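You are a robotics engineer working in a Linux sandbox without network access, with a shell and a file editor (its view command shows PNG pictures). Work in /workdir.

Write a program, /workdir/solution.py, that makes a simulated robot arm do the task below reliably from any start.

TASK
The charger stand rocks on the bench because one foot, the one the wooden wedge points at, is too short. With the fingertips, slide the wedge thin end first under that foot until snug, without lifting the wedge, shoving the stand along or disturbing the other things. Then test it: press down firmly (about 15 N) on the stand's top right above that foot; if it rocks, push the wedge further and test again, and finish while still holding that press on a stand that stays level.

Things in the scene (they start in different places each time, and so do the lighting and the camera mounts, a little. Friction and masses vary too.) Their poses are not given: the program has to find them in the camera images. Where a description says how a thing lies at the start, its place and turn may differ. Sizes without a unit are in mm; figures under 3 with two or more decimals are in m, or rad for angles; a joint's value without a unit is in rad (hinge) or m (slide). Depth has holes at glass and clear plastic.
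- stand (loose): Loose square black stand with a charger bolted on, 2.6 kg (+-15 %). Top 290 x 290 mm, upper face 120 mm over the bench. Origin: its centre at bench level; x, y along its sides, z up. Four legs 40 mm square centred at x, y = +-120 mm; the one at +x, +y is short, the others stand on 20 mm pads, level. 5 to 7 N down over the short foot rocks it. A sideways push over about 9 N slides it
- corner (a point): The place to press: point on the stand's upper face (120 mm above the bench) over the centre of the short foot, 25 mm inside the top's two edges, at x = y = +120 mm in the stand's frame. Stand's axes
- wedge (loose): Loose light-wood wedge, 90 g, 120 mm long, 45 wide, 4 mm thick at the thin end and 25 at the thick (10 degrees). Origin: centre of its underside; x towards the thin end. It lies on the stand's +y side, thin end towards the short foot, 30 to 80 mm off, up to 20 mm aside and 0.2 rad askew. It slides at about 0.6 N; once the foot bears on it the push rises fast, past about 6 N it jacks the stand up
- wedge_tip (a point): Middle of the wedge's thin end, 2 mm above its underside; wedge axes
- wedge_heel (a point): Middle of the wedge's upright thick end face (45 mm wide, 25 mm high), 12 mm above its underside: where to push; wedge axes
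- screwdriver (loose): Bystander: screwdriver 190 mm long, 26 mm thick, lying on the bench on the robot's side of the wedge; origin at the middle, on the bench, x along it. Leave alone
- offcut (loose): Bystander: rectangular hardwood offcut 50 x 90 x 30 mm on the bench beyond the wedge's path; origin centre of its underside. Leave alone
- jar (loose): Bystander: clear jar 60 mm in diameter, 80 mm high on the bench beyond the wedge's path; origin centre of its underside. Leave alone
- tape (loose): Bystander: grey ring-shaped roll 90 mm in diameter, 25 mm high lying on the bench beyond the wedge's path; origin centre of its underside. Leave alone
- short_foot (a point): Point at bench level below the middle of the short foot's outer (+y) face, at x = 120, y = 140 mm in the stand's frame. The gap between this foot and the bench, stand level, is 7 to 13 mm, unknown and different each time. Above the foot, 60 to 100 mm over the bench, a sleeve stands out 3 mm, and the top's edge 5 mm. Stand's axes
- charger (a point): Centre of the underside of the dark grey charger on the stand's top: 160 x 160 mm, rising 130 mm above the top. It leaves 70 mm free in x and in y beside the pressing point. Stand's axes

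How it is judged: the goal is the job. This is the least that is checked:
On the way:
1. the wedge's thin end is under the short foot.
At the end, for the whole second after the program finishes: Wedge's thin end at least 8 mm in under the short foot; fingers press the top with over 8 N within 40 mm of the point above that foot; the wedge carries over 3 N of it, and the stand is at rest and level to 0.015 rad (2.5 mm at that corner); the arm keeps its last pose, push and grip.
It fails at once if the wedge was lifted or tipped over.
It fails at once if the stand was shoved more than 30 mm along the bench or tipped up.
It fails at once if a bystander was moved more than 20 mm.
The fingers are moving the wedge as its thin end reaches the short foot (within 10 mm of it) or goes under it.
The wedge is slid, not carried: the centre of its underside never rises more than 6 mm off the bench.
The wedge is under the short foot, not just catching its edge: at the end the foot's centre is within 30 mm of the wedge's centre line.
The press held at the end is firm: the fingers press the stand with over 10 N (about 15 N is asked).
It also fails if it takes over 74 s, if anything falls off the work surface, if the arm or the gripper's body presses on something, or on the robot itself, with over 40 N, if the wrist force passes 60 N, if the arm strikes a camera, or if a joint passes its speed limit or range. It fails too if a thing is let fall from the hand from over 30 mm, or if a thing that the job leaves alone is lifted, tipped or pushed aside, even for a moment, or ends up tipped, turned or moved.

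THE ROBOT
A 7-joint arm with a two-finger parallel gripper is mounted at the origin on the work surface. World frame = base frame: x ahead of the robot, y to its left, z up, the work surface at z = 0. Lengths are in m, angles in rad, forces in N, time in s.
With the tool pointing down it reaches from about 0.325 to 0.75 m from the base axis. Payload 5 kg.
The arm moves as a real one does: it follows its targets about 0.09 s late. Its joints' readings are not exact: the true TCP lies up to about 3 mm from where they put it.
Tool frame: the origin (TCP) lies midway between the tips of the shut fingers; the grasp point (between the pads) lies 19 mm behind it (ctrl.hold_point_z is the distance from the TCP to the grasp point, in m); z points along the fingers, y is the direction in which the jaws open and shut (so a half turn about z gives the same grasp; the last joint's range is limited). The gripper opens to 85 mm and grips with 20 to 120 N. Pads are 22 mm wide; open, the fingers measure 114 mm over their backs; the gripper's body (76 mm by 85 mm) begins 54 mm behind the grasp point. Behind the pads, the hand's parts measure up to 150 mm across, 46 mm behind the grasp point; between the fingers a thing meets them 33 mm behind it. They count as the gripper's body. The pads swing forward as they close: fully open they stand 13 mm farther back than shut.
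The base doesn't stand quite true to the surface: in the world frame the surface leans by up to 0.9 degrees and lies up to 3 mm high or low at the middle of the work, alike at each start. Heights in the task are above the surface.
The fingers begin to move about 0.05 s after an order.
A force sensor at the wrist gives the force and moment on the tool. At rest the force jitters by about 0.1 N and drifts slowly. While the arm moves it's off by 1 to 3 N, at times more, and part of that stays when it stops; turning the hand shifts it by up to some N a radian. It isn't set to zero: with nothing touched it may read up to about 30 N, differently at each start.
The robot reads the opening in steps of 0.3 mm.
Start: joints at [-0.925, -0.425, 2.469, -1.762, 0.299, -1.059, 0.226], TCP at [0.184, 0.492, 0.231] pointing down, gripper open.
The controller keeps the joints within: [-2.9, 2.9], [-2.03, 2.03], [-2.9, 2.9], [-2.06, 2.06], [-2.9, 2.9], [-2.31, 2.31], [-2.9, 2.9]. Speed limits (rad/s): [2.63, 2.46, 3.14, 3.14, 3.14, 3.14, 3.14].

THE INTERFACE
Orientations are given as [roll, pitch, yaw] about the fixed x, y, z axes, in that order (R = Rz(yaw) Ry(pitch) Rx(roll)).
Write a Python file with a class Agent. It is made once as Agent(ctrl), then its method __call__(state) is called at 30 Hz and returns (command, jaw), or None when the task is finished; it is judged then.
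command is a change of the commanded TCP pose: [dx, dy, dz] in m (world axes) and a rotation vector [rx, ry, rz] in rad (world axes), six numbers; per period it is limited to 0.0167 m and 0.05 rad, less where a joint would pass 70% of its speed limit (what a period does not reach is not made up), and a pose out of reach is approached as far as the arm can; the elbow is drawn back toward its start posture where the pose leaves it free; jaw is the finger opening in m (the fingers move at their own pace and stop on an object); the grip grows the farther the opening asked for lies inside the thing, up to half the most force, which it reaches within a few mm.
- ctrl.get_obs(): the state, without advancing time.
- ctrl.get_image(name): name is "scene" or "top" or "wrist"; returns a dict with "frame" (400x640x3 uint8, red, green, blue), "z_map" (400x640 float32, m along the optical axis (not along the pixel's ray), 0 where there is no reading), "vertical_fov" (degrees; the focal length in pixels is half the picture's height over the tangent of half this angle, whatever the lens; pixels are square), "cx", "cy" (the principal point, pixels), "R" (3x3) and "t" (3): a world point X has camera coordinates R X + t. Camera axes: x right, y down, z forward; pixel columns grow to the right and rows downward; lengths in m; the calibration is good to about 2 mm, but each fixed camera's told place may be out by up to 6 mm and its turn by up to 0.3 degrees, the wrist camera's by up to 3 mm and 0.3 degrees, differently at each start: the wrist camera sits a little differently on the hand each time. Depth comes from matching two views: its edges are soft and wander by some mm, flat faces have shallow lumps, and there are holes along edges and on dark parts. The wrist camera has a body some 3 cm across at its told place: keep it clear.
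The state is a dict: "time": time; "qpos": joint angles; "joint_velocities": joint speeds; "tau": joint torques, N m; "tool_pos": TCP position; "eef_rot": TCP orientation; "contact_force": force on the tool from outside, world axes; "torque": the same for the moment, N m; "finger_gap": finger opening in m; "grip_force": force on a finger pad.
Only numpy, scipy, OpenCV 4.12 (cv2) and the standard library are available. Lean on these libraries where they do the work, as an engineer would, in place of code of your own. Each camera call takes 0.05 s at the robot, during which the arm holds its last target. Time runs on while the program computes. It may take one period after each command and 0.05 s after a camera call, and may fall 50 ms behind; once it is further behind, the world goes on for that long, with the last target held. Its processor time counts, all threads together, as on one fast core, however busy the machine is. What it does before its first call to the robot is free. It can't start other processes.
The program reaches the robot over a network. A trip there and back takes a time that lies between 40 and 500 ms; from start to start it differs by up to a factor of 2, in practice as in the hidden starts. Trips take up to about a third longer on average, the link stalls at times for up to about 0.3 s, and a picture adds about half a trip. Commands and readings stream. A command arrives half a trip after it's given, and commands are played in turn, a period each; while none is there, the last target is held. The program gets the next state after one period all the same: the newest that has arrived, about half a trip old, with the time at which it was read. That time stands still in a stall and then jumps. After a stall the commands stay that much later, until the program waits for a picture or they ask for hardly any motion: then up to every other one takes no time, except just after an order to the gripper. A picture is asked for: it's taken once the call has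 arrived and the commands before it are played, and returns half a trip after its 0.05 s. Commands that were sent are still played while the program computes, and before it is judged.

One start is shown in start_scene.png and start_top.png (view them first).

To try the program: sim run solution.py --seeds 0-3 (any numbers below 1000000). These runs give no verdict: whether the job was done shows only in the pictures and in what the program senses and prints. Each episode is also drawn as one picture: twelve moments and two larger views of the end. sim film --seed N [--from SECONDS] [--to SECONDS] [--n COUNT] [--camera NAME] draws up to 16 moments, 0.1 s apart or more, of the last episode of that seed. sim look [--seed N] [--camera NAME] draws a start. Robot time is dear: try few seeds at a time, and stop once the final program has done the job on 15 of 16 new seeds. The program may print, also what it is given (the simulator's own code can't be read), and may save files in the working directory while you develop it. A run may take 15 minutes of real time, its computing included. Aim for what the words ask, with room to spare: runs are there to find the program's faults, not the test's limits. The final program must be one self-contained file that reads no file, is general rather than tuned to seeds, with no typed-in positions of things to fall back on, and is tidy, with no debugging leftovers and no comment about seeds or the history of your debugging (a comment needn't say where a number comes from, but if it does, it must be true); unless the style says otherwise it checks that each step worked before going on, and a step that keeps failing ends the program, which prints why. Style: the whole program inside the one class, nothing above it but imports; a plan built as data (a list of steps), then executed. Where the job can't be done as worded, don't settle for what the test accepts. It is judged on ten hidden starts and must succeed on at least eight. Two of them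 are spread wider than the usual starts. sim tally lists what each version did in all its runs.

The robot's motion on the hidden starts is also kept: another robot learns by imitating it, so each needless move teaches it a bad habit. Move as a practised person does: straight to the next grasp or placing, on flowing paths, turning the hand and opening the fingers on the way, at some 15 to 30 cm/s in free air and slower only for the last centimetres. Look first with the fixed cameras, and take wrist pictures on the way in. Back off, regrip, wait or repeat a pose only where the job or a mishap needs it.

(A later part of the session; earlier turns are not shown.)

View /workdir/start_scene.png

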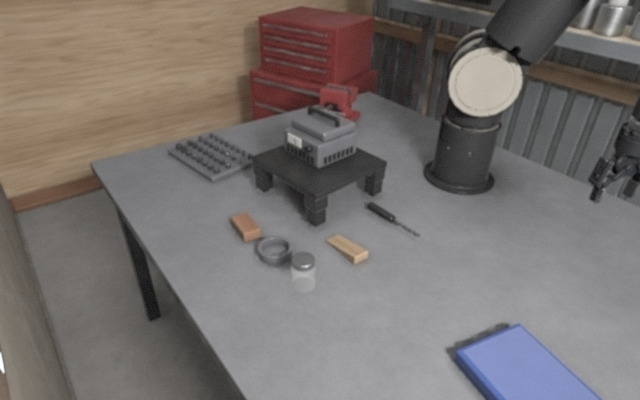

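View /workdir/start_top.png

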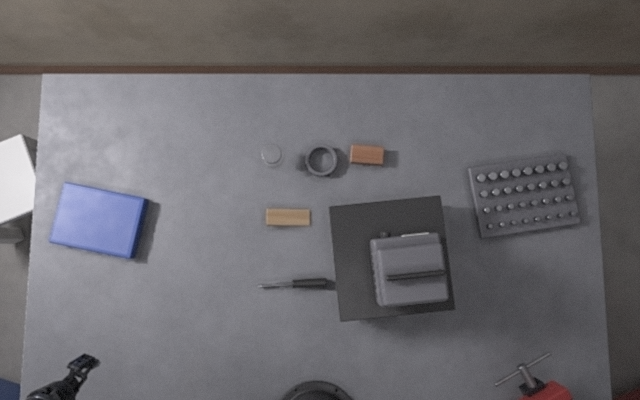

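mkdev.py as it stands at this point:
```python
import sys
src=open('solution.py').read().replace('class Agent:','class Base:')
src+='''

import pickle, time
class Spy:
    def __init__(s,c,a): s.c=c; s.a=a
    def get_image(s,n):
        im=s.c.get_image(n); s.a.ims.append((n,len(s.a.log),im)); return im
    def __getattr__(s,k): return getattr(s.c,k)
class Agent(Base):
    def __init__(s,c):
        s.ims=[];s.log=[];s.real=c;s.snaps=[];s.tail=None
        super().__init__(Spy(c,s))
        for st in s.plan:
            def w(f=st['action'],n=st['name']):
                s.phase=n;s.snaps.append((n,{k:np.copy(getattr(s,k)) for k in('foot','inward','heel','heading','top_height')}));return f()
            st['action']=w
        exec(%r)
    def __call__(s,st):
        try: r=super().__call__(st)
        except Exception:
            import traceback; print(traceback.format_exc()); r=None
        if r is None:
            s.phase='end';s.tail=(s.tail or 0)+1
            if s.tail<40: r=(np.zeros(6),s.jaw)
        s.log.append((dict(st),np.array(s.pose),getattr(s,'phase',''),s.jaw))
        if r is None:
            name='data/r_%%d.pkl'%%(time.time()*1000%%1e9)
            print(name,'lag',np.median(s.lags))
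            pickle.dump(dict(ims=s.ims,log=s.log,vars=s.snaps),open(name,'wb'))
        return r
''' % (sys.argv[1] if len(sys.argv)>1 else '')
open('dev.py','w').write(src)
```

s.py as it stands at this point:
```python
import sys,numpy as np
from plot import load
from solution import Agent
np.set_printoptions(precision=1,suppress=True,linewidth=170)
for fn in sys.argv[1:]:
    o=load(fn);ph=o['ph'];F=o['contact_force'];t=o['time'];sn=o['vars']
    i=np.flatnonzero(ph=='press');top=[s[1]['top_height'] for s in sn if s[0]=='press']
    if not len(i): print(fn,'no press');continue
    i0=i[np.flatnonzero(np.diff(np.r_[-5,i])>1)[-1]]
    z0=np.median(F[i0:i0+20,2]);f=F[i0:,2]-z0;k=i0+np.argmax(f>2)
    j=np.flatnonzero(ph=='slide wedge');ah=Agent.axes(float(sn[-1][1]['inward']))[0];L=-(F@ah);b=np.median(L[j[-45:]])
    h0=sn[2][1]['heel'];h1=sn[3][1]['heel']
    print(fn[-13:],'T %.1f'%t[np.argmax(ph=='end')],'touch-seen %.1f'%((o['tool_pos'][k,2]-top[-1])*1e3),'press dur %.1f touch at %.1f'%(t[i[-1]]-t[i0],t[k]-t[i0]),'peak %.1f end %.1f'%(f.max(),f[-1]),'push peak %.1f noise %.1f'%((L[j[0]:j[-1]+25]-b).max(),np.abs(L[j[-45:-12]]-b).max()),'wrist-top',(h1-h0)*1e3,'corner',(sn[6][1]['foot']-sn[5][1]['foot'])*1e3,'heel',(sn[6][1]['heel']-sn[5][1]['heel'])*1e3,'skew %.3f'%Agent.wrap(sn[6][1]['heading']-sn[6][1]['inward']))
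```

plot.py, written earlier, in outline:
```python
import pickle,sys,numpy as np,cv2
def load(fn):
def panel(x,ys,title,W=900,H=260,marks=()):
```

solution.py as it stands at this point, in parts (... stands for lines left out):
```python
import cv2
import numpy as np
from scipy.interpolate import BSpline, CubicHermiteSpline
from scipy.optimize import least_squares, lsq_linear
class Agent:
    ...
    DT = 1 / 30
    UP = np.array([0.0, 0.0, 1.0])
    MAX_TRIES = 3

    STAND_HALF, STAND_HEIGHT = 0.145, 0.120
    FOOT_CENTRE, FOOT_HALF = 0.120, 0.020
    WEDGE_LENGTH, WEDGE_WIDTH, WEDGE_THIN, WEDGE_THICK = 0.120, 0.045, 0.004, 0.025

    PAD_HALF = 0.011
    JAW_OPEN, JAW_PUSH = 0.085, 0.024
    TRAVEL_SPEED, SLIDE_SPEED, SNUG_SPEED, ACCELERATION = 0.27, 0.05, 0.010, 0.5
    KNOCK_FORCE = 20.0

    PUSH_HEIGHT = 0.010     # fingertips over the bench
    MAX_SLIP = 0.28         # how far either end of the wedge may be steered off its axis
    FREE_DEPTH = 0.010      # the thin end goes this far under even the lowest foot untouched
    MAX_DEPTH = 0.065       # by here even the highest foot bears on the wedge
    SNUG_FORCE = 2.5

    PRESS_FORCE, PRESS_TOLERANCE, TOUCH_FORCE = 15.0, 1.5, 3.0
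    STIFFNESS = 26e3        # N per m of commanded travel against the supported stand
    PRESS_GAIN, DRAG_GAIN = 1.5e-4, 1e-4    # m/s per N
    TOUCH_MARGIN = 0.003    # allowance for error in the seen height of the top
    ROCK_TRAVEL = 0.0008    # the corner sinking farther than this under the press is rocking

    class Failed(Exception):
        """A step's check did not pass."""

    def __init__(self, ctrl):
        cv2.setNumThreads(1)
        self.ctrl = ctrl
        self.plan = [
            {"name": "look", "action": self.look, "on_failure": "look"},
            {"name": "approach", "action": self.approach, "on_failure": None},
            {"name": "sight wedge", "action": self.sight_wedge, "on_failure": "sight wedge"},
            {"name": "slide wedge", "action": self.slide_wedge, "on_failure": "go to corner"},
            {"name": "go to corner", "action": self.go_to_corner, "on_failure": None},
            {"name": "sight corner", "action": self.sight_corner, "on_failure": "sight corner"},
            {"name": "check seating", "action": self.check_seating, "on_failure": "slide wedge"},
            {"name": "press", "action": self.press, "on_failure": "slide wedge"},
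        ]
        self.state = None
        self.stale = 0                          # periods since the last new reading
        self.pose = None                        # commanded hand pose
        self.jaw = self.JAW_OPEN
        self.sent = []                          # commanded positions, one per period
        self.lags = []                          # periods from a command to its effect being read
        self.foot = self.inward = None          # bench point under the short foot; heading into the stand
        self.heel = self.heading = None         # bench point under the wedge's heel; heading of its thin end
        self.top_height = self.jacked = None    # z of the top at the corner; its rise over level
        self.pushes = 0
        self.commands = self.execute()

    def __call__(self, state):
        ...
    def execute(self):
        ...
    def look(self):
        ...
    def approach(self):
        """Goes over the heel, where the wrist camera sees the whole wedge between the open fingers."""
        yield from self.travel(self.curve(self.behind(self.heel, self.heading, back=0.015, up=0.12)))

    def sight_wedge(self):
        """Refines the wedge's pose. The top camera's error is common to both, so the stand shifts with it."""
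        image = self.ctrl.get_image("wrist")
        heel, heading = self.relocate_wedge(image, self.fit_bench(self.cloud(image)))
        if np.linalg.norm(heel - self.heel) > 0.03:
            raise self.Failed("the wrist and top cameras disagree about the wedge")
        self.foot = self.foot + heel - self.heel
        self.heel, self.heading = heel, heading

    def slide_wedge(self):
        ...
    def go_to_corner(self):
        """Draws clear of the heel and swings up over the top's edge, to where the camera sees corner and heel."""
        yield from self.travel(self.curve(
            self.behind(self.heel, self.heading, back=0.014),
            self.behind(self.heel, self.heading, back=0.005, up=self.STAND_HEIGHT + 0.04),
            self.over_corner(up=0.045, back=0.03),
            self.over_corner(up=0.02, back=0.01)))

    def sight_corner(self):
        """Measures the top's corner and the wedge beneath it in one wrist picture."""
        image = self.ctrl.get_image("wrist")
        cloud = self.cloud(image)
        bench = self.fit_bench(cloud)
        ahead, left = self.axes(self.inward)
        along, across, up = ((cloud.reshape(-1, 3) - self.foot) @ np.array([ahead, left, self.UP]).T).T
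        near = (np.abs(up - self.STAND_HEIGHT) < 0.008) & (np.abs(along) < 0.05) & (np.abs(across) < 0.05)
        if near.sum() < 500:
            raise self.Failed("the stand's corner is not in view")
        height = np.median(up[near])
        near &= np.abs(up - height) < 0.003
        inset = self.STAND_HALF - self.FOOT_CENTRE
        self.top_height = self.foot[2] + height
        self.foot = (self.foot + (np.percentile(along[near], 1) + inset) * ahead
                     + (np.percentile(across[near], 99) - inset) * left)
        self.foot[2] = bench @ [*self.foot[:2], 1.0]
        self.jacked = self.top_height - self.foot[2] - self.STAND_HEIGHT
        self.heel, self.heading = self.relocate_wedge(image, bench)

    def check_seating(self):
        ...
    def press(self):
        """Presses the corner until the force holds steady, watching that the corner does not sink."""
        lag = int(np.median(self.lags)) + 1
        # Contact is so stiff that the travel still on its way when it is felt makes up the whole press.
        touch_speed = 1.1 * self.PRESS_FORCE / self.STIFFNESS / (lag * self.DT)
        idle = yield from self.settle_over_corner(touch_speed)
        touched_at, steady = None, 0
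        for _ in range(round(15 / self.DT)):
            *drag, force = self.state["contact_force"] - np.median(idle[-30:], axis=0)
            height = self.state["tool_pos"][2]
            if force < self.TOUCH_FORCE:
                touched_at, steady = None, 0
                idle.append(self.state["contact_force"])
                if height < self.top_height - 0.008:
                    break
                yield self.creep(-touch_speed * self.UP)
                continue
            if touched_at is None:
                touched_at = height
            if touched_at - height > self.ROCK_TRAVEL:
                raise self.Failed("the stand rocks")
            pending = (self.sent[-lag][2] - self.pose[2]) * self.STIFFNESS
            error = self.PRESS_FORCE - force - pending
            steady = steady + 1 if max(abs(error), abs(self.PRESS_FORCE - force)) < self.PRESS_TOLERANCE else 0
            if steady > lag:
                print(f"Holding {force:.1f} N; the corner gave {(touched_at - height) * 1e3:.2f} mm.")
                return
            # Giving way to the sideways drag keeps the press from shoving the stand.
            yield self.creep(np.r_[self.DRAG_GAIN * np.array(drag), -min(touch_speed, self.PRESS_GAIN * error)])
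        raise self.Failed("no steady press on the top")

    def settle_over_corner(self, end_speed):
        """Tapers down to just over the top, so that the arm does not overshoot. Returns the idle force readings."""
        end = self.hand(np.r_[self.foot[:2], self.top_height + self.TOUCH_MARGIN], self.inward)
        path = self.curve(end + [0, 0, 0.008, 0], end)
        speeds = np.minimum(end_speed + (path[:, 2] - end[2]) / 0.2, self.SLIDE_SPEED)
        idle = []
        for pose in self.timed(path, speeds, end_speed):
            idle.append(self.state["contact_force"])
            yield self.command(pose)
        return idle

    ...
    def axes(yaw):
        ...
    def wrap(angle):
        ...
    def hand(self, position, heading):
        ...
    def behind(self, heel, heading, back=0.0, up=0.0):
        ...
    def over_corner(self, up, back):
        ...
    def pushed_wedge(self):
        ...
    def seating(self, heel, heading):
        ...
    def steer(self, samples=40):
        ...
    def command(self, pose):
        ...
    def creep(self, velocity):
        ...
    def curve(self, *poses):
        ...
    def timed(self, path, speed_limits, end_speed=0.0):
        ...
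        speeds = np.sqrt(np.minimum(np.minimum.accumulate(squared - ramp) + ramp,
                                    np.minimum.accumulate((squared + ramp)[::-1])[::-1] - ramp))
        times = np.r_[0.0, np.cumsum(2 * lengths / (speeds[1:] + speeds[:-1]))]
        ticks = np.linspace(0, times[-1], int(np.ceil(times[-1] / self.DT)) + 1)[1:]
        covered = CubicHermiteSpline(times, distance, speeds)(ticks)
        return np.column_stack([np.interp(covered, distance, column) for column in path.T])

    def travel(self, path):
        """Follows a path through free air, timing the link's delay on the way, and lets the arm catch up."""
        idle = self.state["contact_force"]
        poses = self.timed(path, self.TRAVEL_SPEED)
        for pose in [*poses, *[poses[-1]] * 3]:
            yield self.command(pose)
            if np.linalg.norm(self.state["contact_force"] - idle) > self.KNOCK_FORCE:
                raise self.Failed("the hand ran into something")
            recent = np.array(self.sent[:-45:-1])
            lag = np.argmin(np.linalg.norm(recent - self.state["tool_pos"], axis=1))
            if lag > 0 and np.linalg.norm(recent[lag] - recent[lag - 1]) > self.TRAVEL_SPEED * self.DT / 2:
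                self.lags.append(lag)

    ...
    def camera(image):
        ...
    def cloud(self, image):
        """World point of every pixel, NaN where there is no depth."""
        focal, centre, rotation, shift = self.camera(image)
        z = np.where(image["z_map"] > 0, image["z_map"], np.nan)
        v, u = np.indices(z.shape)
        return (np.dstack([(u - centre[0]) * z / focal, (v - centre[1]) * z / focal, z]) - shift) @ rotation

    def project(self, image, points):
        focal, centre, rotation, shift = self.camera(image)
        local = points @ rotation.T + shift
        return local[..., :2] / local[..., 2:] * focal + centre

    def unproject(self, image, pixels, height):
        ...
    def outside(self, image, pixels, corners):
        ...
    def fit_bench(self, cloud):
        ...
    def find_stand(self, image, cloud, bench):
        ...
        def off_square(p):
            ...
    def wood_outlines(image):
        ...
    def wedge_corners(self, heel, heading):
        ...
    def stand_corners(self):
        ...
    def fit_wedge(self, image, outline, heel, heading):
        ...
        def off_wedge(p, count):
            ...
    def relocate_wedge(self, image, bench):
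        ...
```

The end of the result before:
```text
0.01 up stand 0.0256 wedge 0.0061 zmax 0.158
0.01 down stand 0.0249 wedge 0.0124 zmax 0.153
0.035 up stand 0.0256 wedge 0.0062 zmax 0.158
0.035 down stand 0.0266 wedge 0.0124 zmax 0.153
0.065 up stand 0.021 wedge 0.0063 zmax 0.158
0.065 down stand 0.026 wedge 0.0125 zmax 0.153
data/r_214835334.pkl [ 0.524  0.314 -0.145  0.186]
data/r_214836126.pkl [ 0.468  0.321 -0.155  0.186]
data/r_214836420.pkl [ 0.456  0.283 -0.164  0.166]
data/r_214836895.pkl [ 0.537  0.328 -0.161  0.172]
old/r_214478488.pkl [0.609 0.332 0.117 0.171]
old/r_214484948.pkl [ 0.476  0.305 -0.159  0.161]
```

```bash
cd /workdir; mv data/r_* old/; python3 mkdev.py "
type(s).MAX_DEPTH=property(lambda s:0.026 if s.pushes<2 else 0.065)"; sim run dev.py --seeds 2; python3 mkdev.py; sim run dev.py --seeds 6; python3 s.py data/r_*; python3 plot.py data/r_*; ls pics
```

View /workdir/p.png

```text
seed 2: ran (27.4 s)
  peaks (forces smoothed over 0.04 s; joint_speed as a share of its limit): {'wrist_N': 21.71, 'joint_speed': 0.27}
  printed:
    Step 'slide wedge' failed: the foot never bore on the wedge.
    The wedge is 28 mm under the foot and 1 mm off its centre; the corner stands 0.7 mm over level.
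    Step 'press' failed: the stand rocks.
    The wedge is 39 mm under the foot and 1 mm off its centre; the corner stands 0.7 mm over level.
    Holding 15.6 N; the corner gave 0.18 mm.
    data/r_214974004.pkl lag 10.0
seed 2 drawn, picture: /workdir/pics/film_13_2.png
1 run
seed 6: ran (26.32 s)
  peaks (forces smoothed over 0.04 s; joint_speed as a share of its limit): {'wrist_N': 18.44, 'joint_speed': 0.3}
  printed:
    The wedge is 53 mm under the foot and -3 mm off its centre; the corner stands 0.0 mm over level.
    Holding 14.9 N; the corner gave 0.18 mm.
    data/r_215013184.pkl lag 16.0
seed 6 drawn, picture: /workdir/pics/film_14_6.png
1 run
214974004.pkl T 24.6 touch-seen 0.6 press dur 6.0 touch at 3.3 peak 21.9 end 14.4 push peak 6.1 noise 0.5 wrist-top [-10.6  -4.7  -1.4] corner [ 1.9  0.5 -1.2] heel [ 1.5 -1.5 -0.7] skew -0.012
215013184.pkl T 23.5 touch-seen -2.9 press dur 11.2 touch at 7.8 peak 18.8 end 13.5 push peak 6.3 noise 0.5 wrist-top [0.5 2.  3.2] corner [-2.3 -3.4 -1.5] heel [ 0.9  0.5 -1.1] skew 0.000
film_12_2.png
film_12_3.png
film_12_4.png
film_12_5.png
film_13_2.png
film_14_6.png
film_8_0.png
film_8_1.png
```

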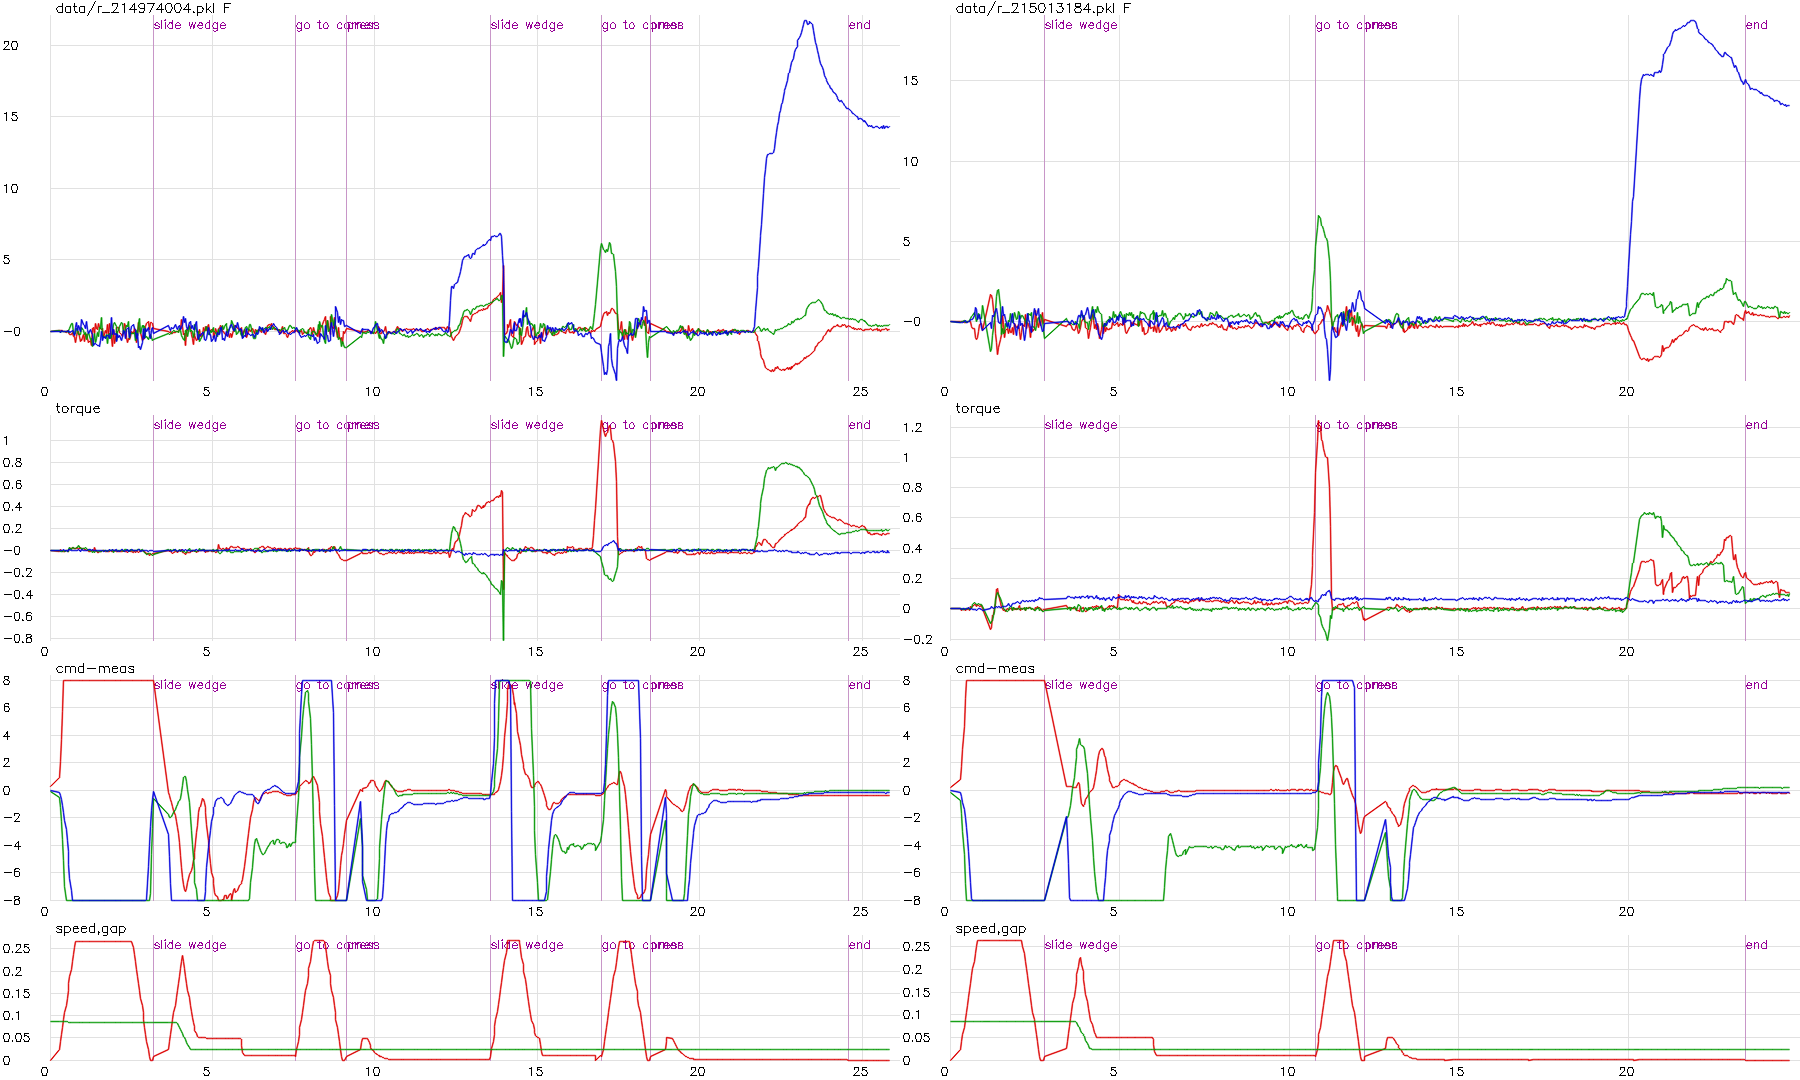

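```bash
cd /workdir; mv data/r_* old/; cat > t5.py <<'E'
import glob,numpy as np,cv2
from plot import load
from solution import Agent
from scipy.spatial.transform import Rotation as Ro
np.set_printoptions(precision=1,suppress=True,linewidth=150)
err={'214478488':-1.3,'214484948':-1.7,'214835334':-.9,'214836126':1.,'214836420':.7,'214836895':.5,'214974004':.6,'215013184':-2.9}
a=Agent(None);tiles=[]
for k,e in err.items():
    o=load('old/r_%s.pkl'%k);out=[]
    for n,i,w in o['ims'][1:3]:
        X=a.cloud(w).reshape(-1,3);Rt=Ro.from_euler('xyz',o['eef_rot'][i]).as_matrix()
        C=-w['R'].T@w['t'];out.append(np.linalg.norm(C-o['tool_pos'][i])*1e3)
        T=(X-o['tool_pos'][i])@Rt*1e3;g=o['finger_gap'][i]*500
        m=(np.abs(T[:,0])<16)&(np.abs(np.abs(T[:,1])-g-3)<8)&(T[:,2]>-35-13*(g>40))&(T[:,2]<8)
        out+=[*np.percentile(T[m,2],[90,97,99]),np.percentile(T[m,0],80)]
        im=np.full((400,400,3),255,'u1');mm=(np.abs(T[:,0])<40)&(np.abs(np.abs(T[:,1])-g-3)<8)&(T[:,2]>-80)&(T[:,2]<30)
        for p in T[mm]: cv2.circle(im,(int(200+p[0]*4),int(300+p[2]*4)),1,(0,0,200) if p[1]>0 else (200,0,0),-1)
        cv2.line(im,(0,300),(400,300),(0,200,0));cv2.line(im,(244,0),(244,400),(0,200,0));cv2.putText(im,str(e),(110,390),0,.7,(0,0,0));tiles.append(im[:,100:320])
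    print(k,e,np.array(out))
cv2.imwrite('w.png',np.vstack([np.hstack(tiles[0::2]),np.hstack(tiles[1::2])]))
E
python3 t5.py
```

View /workdir/w.png

```text
214478488 -1.3 [163.9 -19.6  -9.5  -4.7   8.7 145.5   1.4   6.    7.4   9. ]
214484948 -1.7 [164.9 -16.9  -3.3   1.7   4.3 152.9   0.5   5.3   7.   13.3]
214835334 -0.9 [164.4 -20.6 -14.4  -7.1   9.3 151.9   0.9   5.4   7.   10.9]
214836126 1.0 [165.3 -18.5 -12.4  -5.4  11.6 136.7   2.    6.1   7.4   3.3]
214836420 0.7 [163.8 -14.   -2.7   6.3   7.  148.4   1.6   6.    7.3  13.4]
214836895 0.5 [165.  -21.1 -11.9   0.7   5.1 131.    2.7   6.5   7.5  -4.1]
214974004 0.6 [165.1 -21.2 -11.9  -0.    5.1 147.7   1.2   5.7   7.    1.4]
Traceback (most recent call last):
  File "/workdir/t5.py", line 15, in <module>
    out+=[*np.percentile(T[m,2],[90,97,99]),np.percentile(T[m,0],80)]
           ~~~~~~~~~~~~~^^^^^^^^^^^^^^^^^^^
IndexError: index -1 is out of bounds for axis 0 with size 0
```

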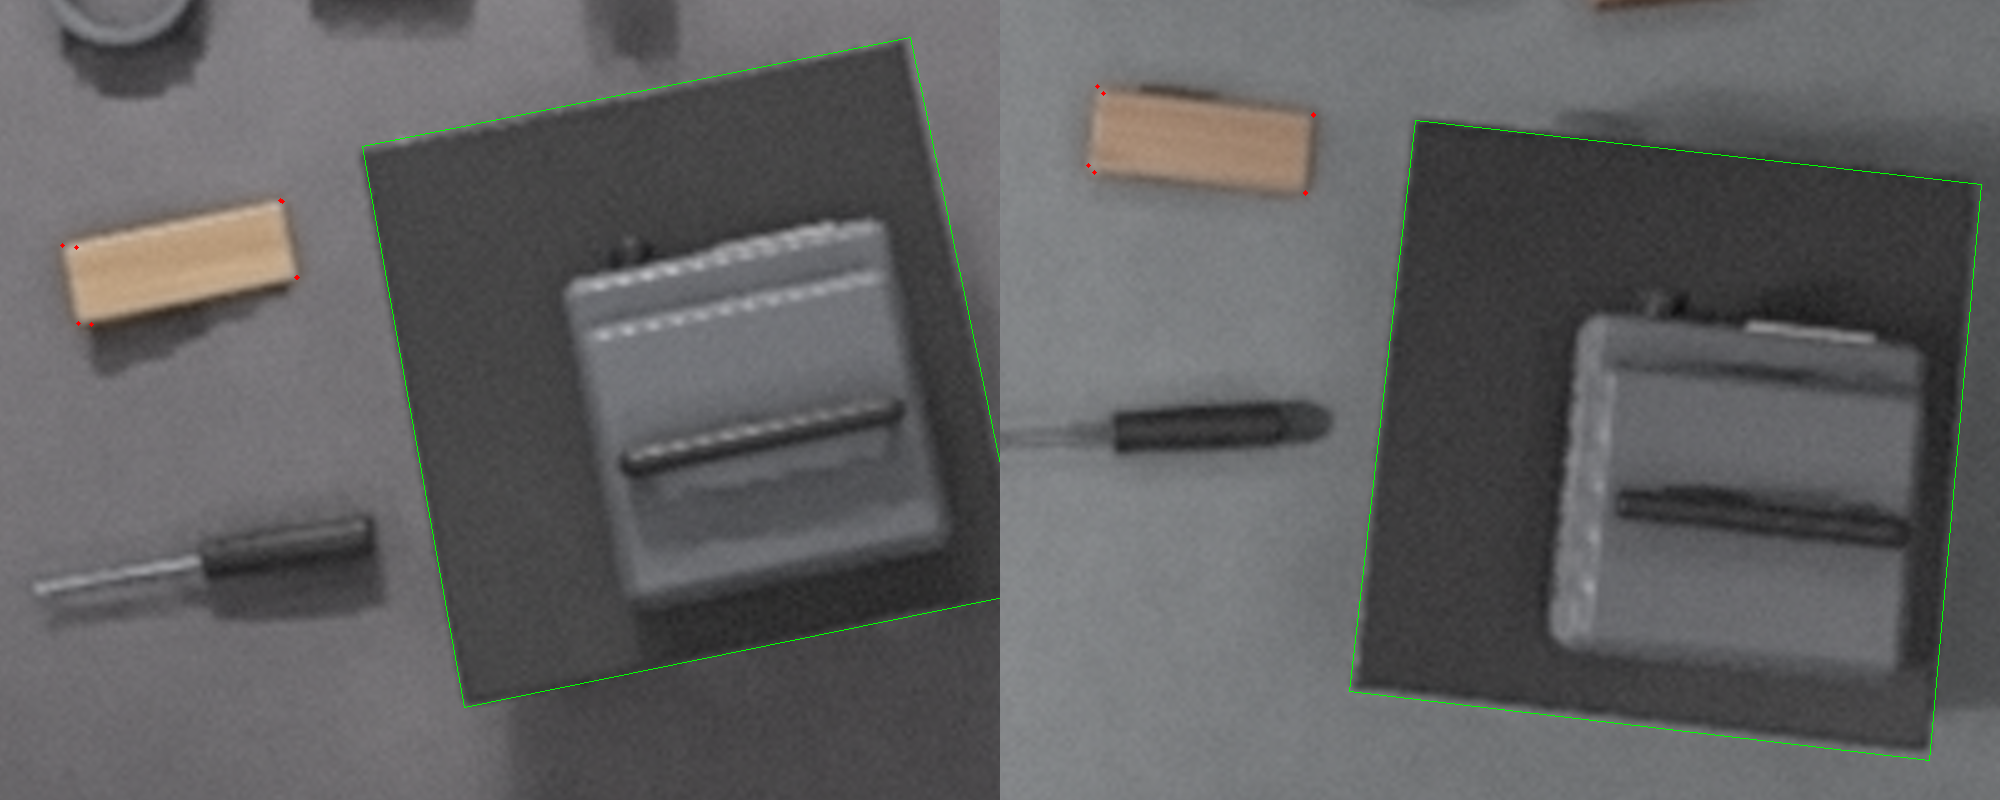

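```bash
cd /workdir; cat > t5.py <<'E'
import glob,numpy as np,cv2,pickle
from plot import load
from solution import Agent
from scipy.spatial.transform import Rotation as Ro
np.set_printoptions(precision=1,suppress=True,linewidth=150)
err={'214478488':-1.3,'214484948':-1.7,'214835334':-.9,'214836126':1.,'214836420':.7,'214836895':.5,'214974004':.6,'215013184':-2.9}
g=pickle.load(open(glob.glob('data/g_*')[0],'rb'));Rt=Ro.from_euler('xyz',g['st']['eef_rot']).as_matrix();Rm=g['wrist']['R']@Rt;tm=g['wrist']['R']@g['st']['tool_pos']+g['wrist']['t']
print(-Rm.T@tm*1e3)
a=Agent(None);tiles=[]
for k,e in err.items():
    o=load('old/r_%s.pkl'%k);out=[]
    for n,i,w in o['ims'][1:3]:
        T=a.cloud(dict(w,R=Rm,t=tm)).reshape(-1,3)*1e3;g=o['finger_gap'][i]*500
        m=(np.abs(T[:,0])<16)&(np.abs(np.abs(T[:,1])-g-3)<8)&(T[:,2]>-35-13*(g>40))&(T[:,2]<8)
        out+=[*np.percentile(T[m,2],[50,90,97]),np.percentile(T[m,0],80)]
        im=np.full((400,400,3),255,'u1');mm=(np.abs(T[:,0])<40)&(np.abs(np.abs(T[:,1])-g-3)<8)&(T[:,2]>-80)&(T[:,2]<30)
        for p in T[mm]: cv2.circle(im,(int(200+p[0]*4),int(300+p[2]*4)),1,(0,0,200) if p[1]>0 else (200,0,0),-1)
        cv2.line(im,(0,300),(400,300),(0,200,0));cv2.line(im,(244,0),(244,400),(0,200,0));cv2.putText(im,str(e),(110,390),0,.7,(0,0,0));tiles.append(im[:,100:320])
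    print(k,e,np.array(out))
cv2.imwrite('w.png',np.vstack([np.hstack(tiles[0::2]),np.hstack(tiles[1::2])]))
E
python3 t5.py
```

View /workdir/w.png

```text
[  81.5   15.6 -143.1]
214478488 -1.3 [-35.5 -21.2 -15.2   9.9 -21.5  -7.5   2.8  10.2]
214484948 -1.7 [-35.3 -21.4 -15.4   9.4 -21.8  -6.3   5.    9.6]
214835334 -0.9 [-35.8 -21.5 -15.   10.8 -20.7  -4.    4.9  10.8]
214836126 1.0 [-34.2 -19.1 -13.1  11.4 -20.   -2.    5.2  11.9]
214836420 0.7 [-34.9 -19.7 -13.1  13.  -19.5  -2.4   5.2  13.1]
214836895 0.5 [-34.5 -19.5 -13.9   8.3 -20.2  -0.3   6.7   8.3]
214974004 0.6 [-34.5 -19.5 -13.9   8.3 -21.3  -5.5   2.5   8.6]
215013184 -2.9 [-35.6 -22.6 -15.5  11.1 -22.3  -8.9  -0.4  11. ]
```

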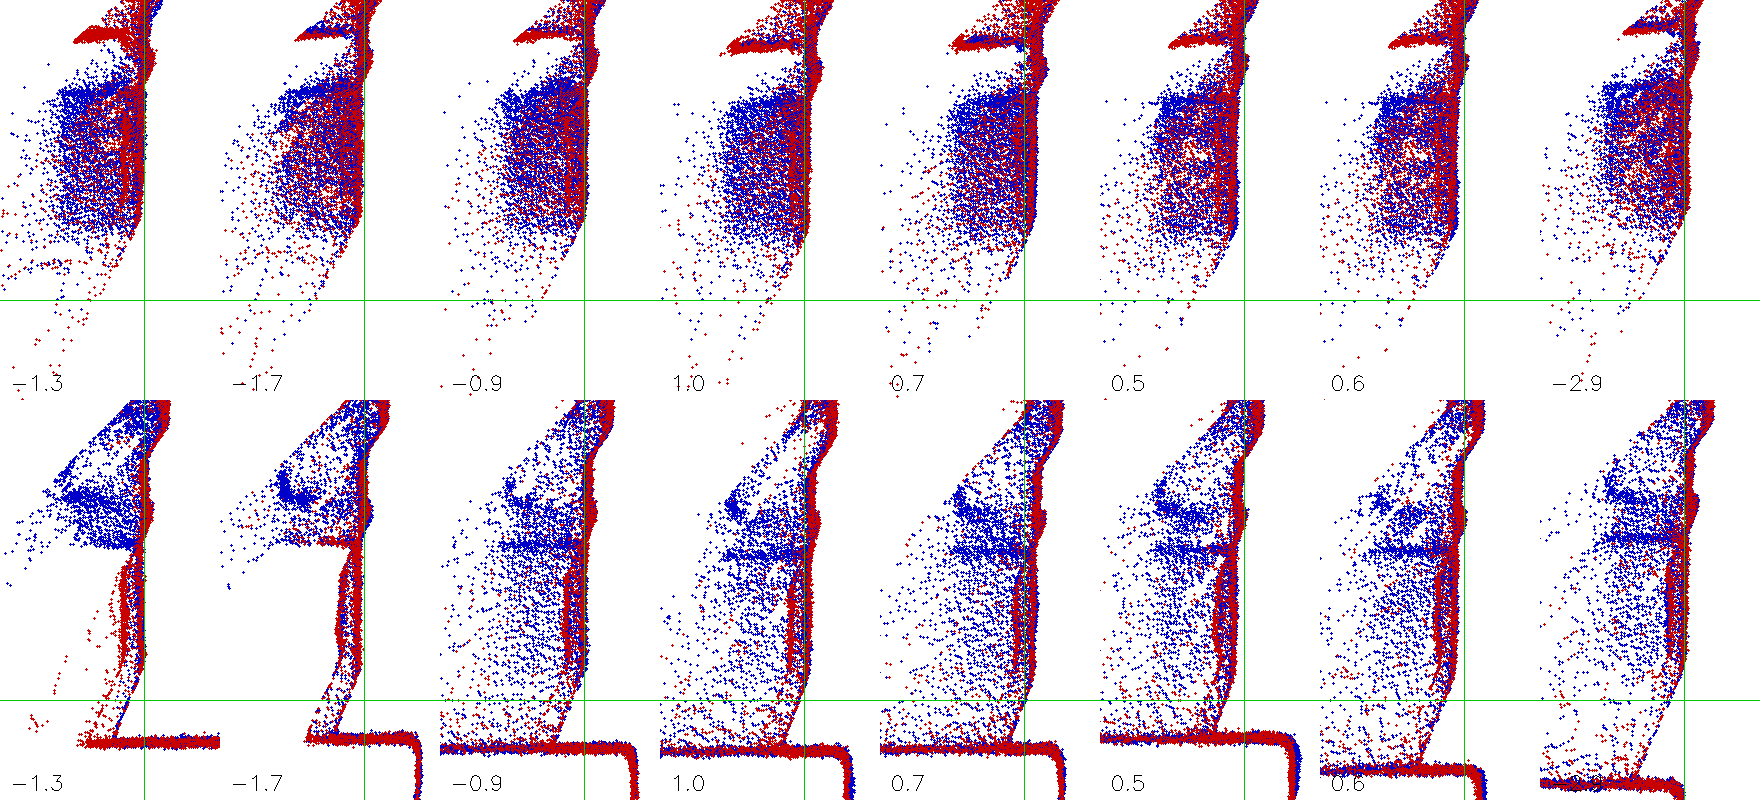

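```bash
cd /workdir; python3 - <<'E'
import glob,numpy as np
from plot import load
from solution import Agent
err={'214478488':-1.3,'214484948':-1.7,'214835334':-.9,'214836126':1.,'214836420':.7,'214836895':.5,'214974004':.6,'215013184':-2.9}
a=Agent(None)
for k,e in err.items():
    w=load('old/r_%s.pkl'%k)['ims'][1][2]
    d=(-w['R'].T@w['t'])[2]-a.cloud(w)[...,2]
    print(e,[np.round(np.percentile(d[(d>lo)&(d<.15)],p)*1e3-e,1) for lo,p in((.095,90),(.1,85),(.11,70),(.09,93))],((d>.1)&(d<.15)).sum())
E
```

```text
-1.3 [np.float64(124.8), np.float64(123.6), np.float64(123.1), np.float64(125.4)] 4487
-1.7 [np.float64(125.0), np.float64(123.9), np.float64(123.2), np.float64(126.0)] 4517
-0.9 [np.float64(123.7), np.float64(122.6), np.float64(122.0), np.float64(124.5)] 4521
1.0 [np.float64(124.1), np.float64(122.8), np.float64(121.8), np.float64(125.2)] 5015
0.7 [np.float64(123.7), np.float64(122.4), np.float64(121.6), np.float64(124.7)] 4830
0.5 [np.float64(124.1), np.float64(123.0), np.float64(122.0), np.float64(124.9)] 4643
0.6 [np.float64(124.0), np.float64(122.9), np.float64(121.9), np.float64(124.8)] 4644
-2.9 [np.float64(124.6), np.float64(123.4), np.float64(123.1), np.float64(125.4)] 4183
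```

```bash
cd /workdir; python3 - <<'E'
s=open('solution.py').read()
def rep(a,b):
    global s
    assert s.count(a)==1,a
    s=s.replace(a,b)
rep("    JAW_OPEN, JAW_PUSH = 0.085, 0.024\n","""    JAW_OPEN, JAW_PUSH, JAW_SHUT = 0.085, 0.024, 0.0
    FINGER_DROP = 0.1245    # the lowest tenth of the open fingers' depth points begins this far below the camera
""")
rep("""    PRESS_GAIN, DRAG_GAIN = 1.5e-4, 1e-4    # m/s per N
    TOUCH_MARGIN = 0.003    #""","""    PRESS_GAIN = 1.5e-4     # m/s per N of force error
    TOUCH_MARGIN = 0.0015   #""")
rep("""        self.pushes = 0
""","""        self.camera_rise = None                 # how far the wrist camera sits above its told place
        self.pushes = 0
""")
rep("""        image = self.ctrl.get_image("wrist")
        heel, heading = self.relocate""","""        image = self.ctrl.get_image("wrist")
        self.camera_rise = self.measure_camera_rise(image)
        image = self.corrected(image)
        heel, heading = self.relocate""")
rep("""        image = self.ctrl.get_image("wrist")
        cloud""","""        image = self.corrected(self.ctrl.get_image("wrist"))
        cloud""")
rep("""    def project(self""","""    def measure_camera_rise(self, image):
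        \"\"\"The wrist camera's height error, from how far below it the open fingers appear.\"\"\"
        _, _, rotation, shift = self.camera(image)
        drop = (-rotation.T @ shift)[2] - self.cloud(image)[..., 2]
        fingers = drop[(drop > self.FINGER_DROP - 0.03) & (drop < self.FINGER_DROP + 0.025)]
        if len(fingers) < 500:
            raise self.Failed("the fingers are not in view")
        return np.clip(np.percentile(fingers, 90) - self.FINGER_DROP, -0.004, 0.004)

    def corrected(self, image):
        _, _, rotation, shift = self.camera(image)
        return {**image, "t": shift - rotation @ self.UP * self.camera_rise}

    def project(self""")
rep("back=0.015, up=0.12)))","back=0.015, up=0.12)), self.JAW_OPEN)")
rep("""        yield from self.travel(self.curve(
            self.behind(self.heel, self.heading, back=0.014),
            self.behind(self.heel, self.heading, back=0.005, up=self.STAND_HEIGHT + 0.04),
            self.over_corner(up=0.045, back=0.03),
            self.over_corner(up=0.02, back=0.01)))""","""        path = self.curve(self.behind(self.heel, self.heading, back=0.016),
                          self.behind(self.heel, self.heading, back=0.005, up=self.STAND_HEIGHT + 0.04),
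                          self.over_corner(up=0.045, back=0.03),
                          self.over_corner(up=0.02, back=0.01))
        yield from self.travel(path, self.JAW_SHUT)""")
rep("""        yield from self.travel(self.curve(self.behind(self.heel, self.heading, back=0.015, up=0.12)), self.JAW_OPEN)""",
"""        path = self.curve(self.behind(self.heel, self.heading, back=0.015, up=0.12))
        yield from self.travel(path, self.JAW_OPEN)""")
rep("""    def travel(self, path):
        \"\"\"Follows a path through free air, timing the link's delay on the way, and lets the arm catch up.\"\"\"""",
"""    def travel(self, path, jaw):
        \"\"\"Follows a path through free air, setting the jaws and timing the link's delay on the way.\"\"\"""")
rep("""        for pose in [*poses, *[poses[-1]] * 3]:
""","""        for pose in [*poses, *[poses[-1]] * 3]:     # the last three let the arm catch up
            if np.linalg.norm(pose[:3] - path[0, :3]) > 0.025:
                self.jaw = jaw
""")
rep("lag = int(np.median(self.lags)) + 1","lag = int(np.percentile(self.lags, 20)) + 1     # the longer ones come from stalls")
rep("""*drag, force = self.state["contact_force"] - np.median(idle[-30:], axis=0)""","""force = self.state["contact_force"][2] - np.median(idle[-30:])""")
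s=s.replace("""idle.append(self.state["contact_force"])""","""idle.append(self.state["contact_force"][2])""")
rep("""            # Giving way to the sideways drag keeps the press from shoving the stand.
            yield self.creep(np.r_[self.DRAG_GAIN * np.array(drag), -min(touch_speed, self.PRESS_GAIN * error)])""",
"""            yield self.creep(-min(touch_speed, self.PRESS_GAIN * error) * self.UP)""")
open('solution.py','w').write(s)
E
python3 mkdev.py; sim run dev.py --seeds 6-9; python3 s.py data/r_*; python3 - <<'E'
from plot import *
import glob
c=[]
for fn in sorted(glob.glob('data/r_*')):
    o=load(fn);i=np.argmax(o['ph']=='press');t=o['time'][i+1:];F=(o['contact_force']-o['contact_force'][i+10])[i+1:]
    z=o['tool_pos'][-1,2]
    c.append(np.hstack([panel(t,F.T,fn),panel(t,[np.clip((o['cmd'][i+1:,2]-z)*1e3,-2,6),np.clip((o['tool_pos'][i+1:,2]-z)*1e3,-2,6)],'z')]))
cv2.imwrite('p.png',np.vstack(c))
E
```

View /workdir/p.png

```text
seed 6: ran (19.85 s)
  peaks (forces smoothed over 0.04 s; joint_speed as a share of its limit): {'wrist_N': 19.2, 'joint_speed': 0.3}
  printed:
    The wedge is 53 mm under the foot and -3 mm off its centre; the corner stands 0.1 mm over level.
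    Holding 16.1 N; the corner gave 0.16 mm.
    data/r_215183344.pkl lag 16.0
seed 7: ran (14.18 s)
  peaks (forces smoothed over 0.04 s; joint_speed as a share of its limit): {'wrist_N': 20.41, 'joint_speed': 0.31}
  printed:
    The wedge is 28 mm under the foot and -12 mm off its centre; the corner stands 1.0 mm over level.
    Holding 15.1 N; the corner gave 0.12 mm.
    data/r_215176673.pkl lag 8.0
seed 8: ran (17.36 s)
  peaks (forces smoothed over 0.04 s; joint_speed as a share of its limit): {'wrist_N': 20.23, 'joint_speed': 0.27}
  printed:
    The wedge is 47 mm under the foot and -0 mm off its centre; the corner stands -0.2 mm over level.
    Holding 16.5 N; the corner gave 0.17 mm.
    data/r_215183167.pkl lag 8.0
seed 9: ran (18.92 s)
  peaks (forces smoothed over 0.04 s; joint_speed as a share of its limit): {'wrist_N': 21.39, 'joint_speed': 0.28}
  printed:
    The wedge is 42 mm under the foot and -1 mm off its centre; the corner stands -0.2 mm over level.
    Holding 15.7 N; the corner gave 0.14 mm.
    data/r_215183536.pkl lag 9.0
seed 6 drawn, picture: /workdir/pics/film_18_6.png
seed 7 drawn, picture: /workdir/pics/film_18_7.png
seed 8 drawn, picture: /workdir/pics/film_18_8.png
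seed 9 drawn, picture: /workdir/pics/film_18_9.png
4 run
215176673.pkl T 11.4 touch-seen 0.7 press dur 2.4 touch at 1.9 peak 18.7 end 18.1 push peak 6.2 noise 0.3 wrist-top [-1.7 -1.4 -1. ] corner [ 1.2  3.7 -1.4] heel [ 0.6  1.1 -1.3] skew -0.081
215183167.pkl T 14.6 touch-seen 0.1 press dur 3.6 touch at 2.4 peak 19.9 end 17.0 push peak 5.3 noise 0.4 wrist-top [-5.3  1.   1.2] corner [-0.3  1.1 -1.6] heel [ 1.2  1.  -1. ] skew 0.036
215183344.pkl T 17.0 touch-seen -0.1 press dur 4.7 touch at 3.3 peak 19.7 end 17.1 push peak 6.6 noise 0.4 wrist-top [0.5 2.  0.2] corner [-1.7 -3.3 -1.5] heel [ 0.6  0.7 -1.1] skew 0.006
215183536.pkl T 16.1 touch-seen 0.2 press dur 4.4 touch at 2.4 peak 20.9 end 15.6 push peak 6.8 noise 0.3 wrist-top [-8.5 -2.3  0.2] corner [ 0.8 -3.4 -1.5] heel [ 0.9  2.2 -0.6] skew 0.001
```

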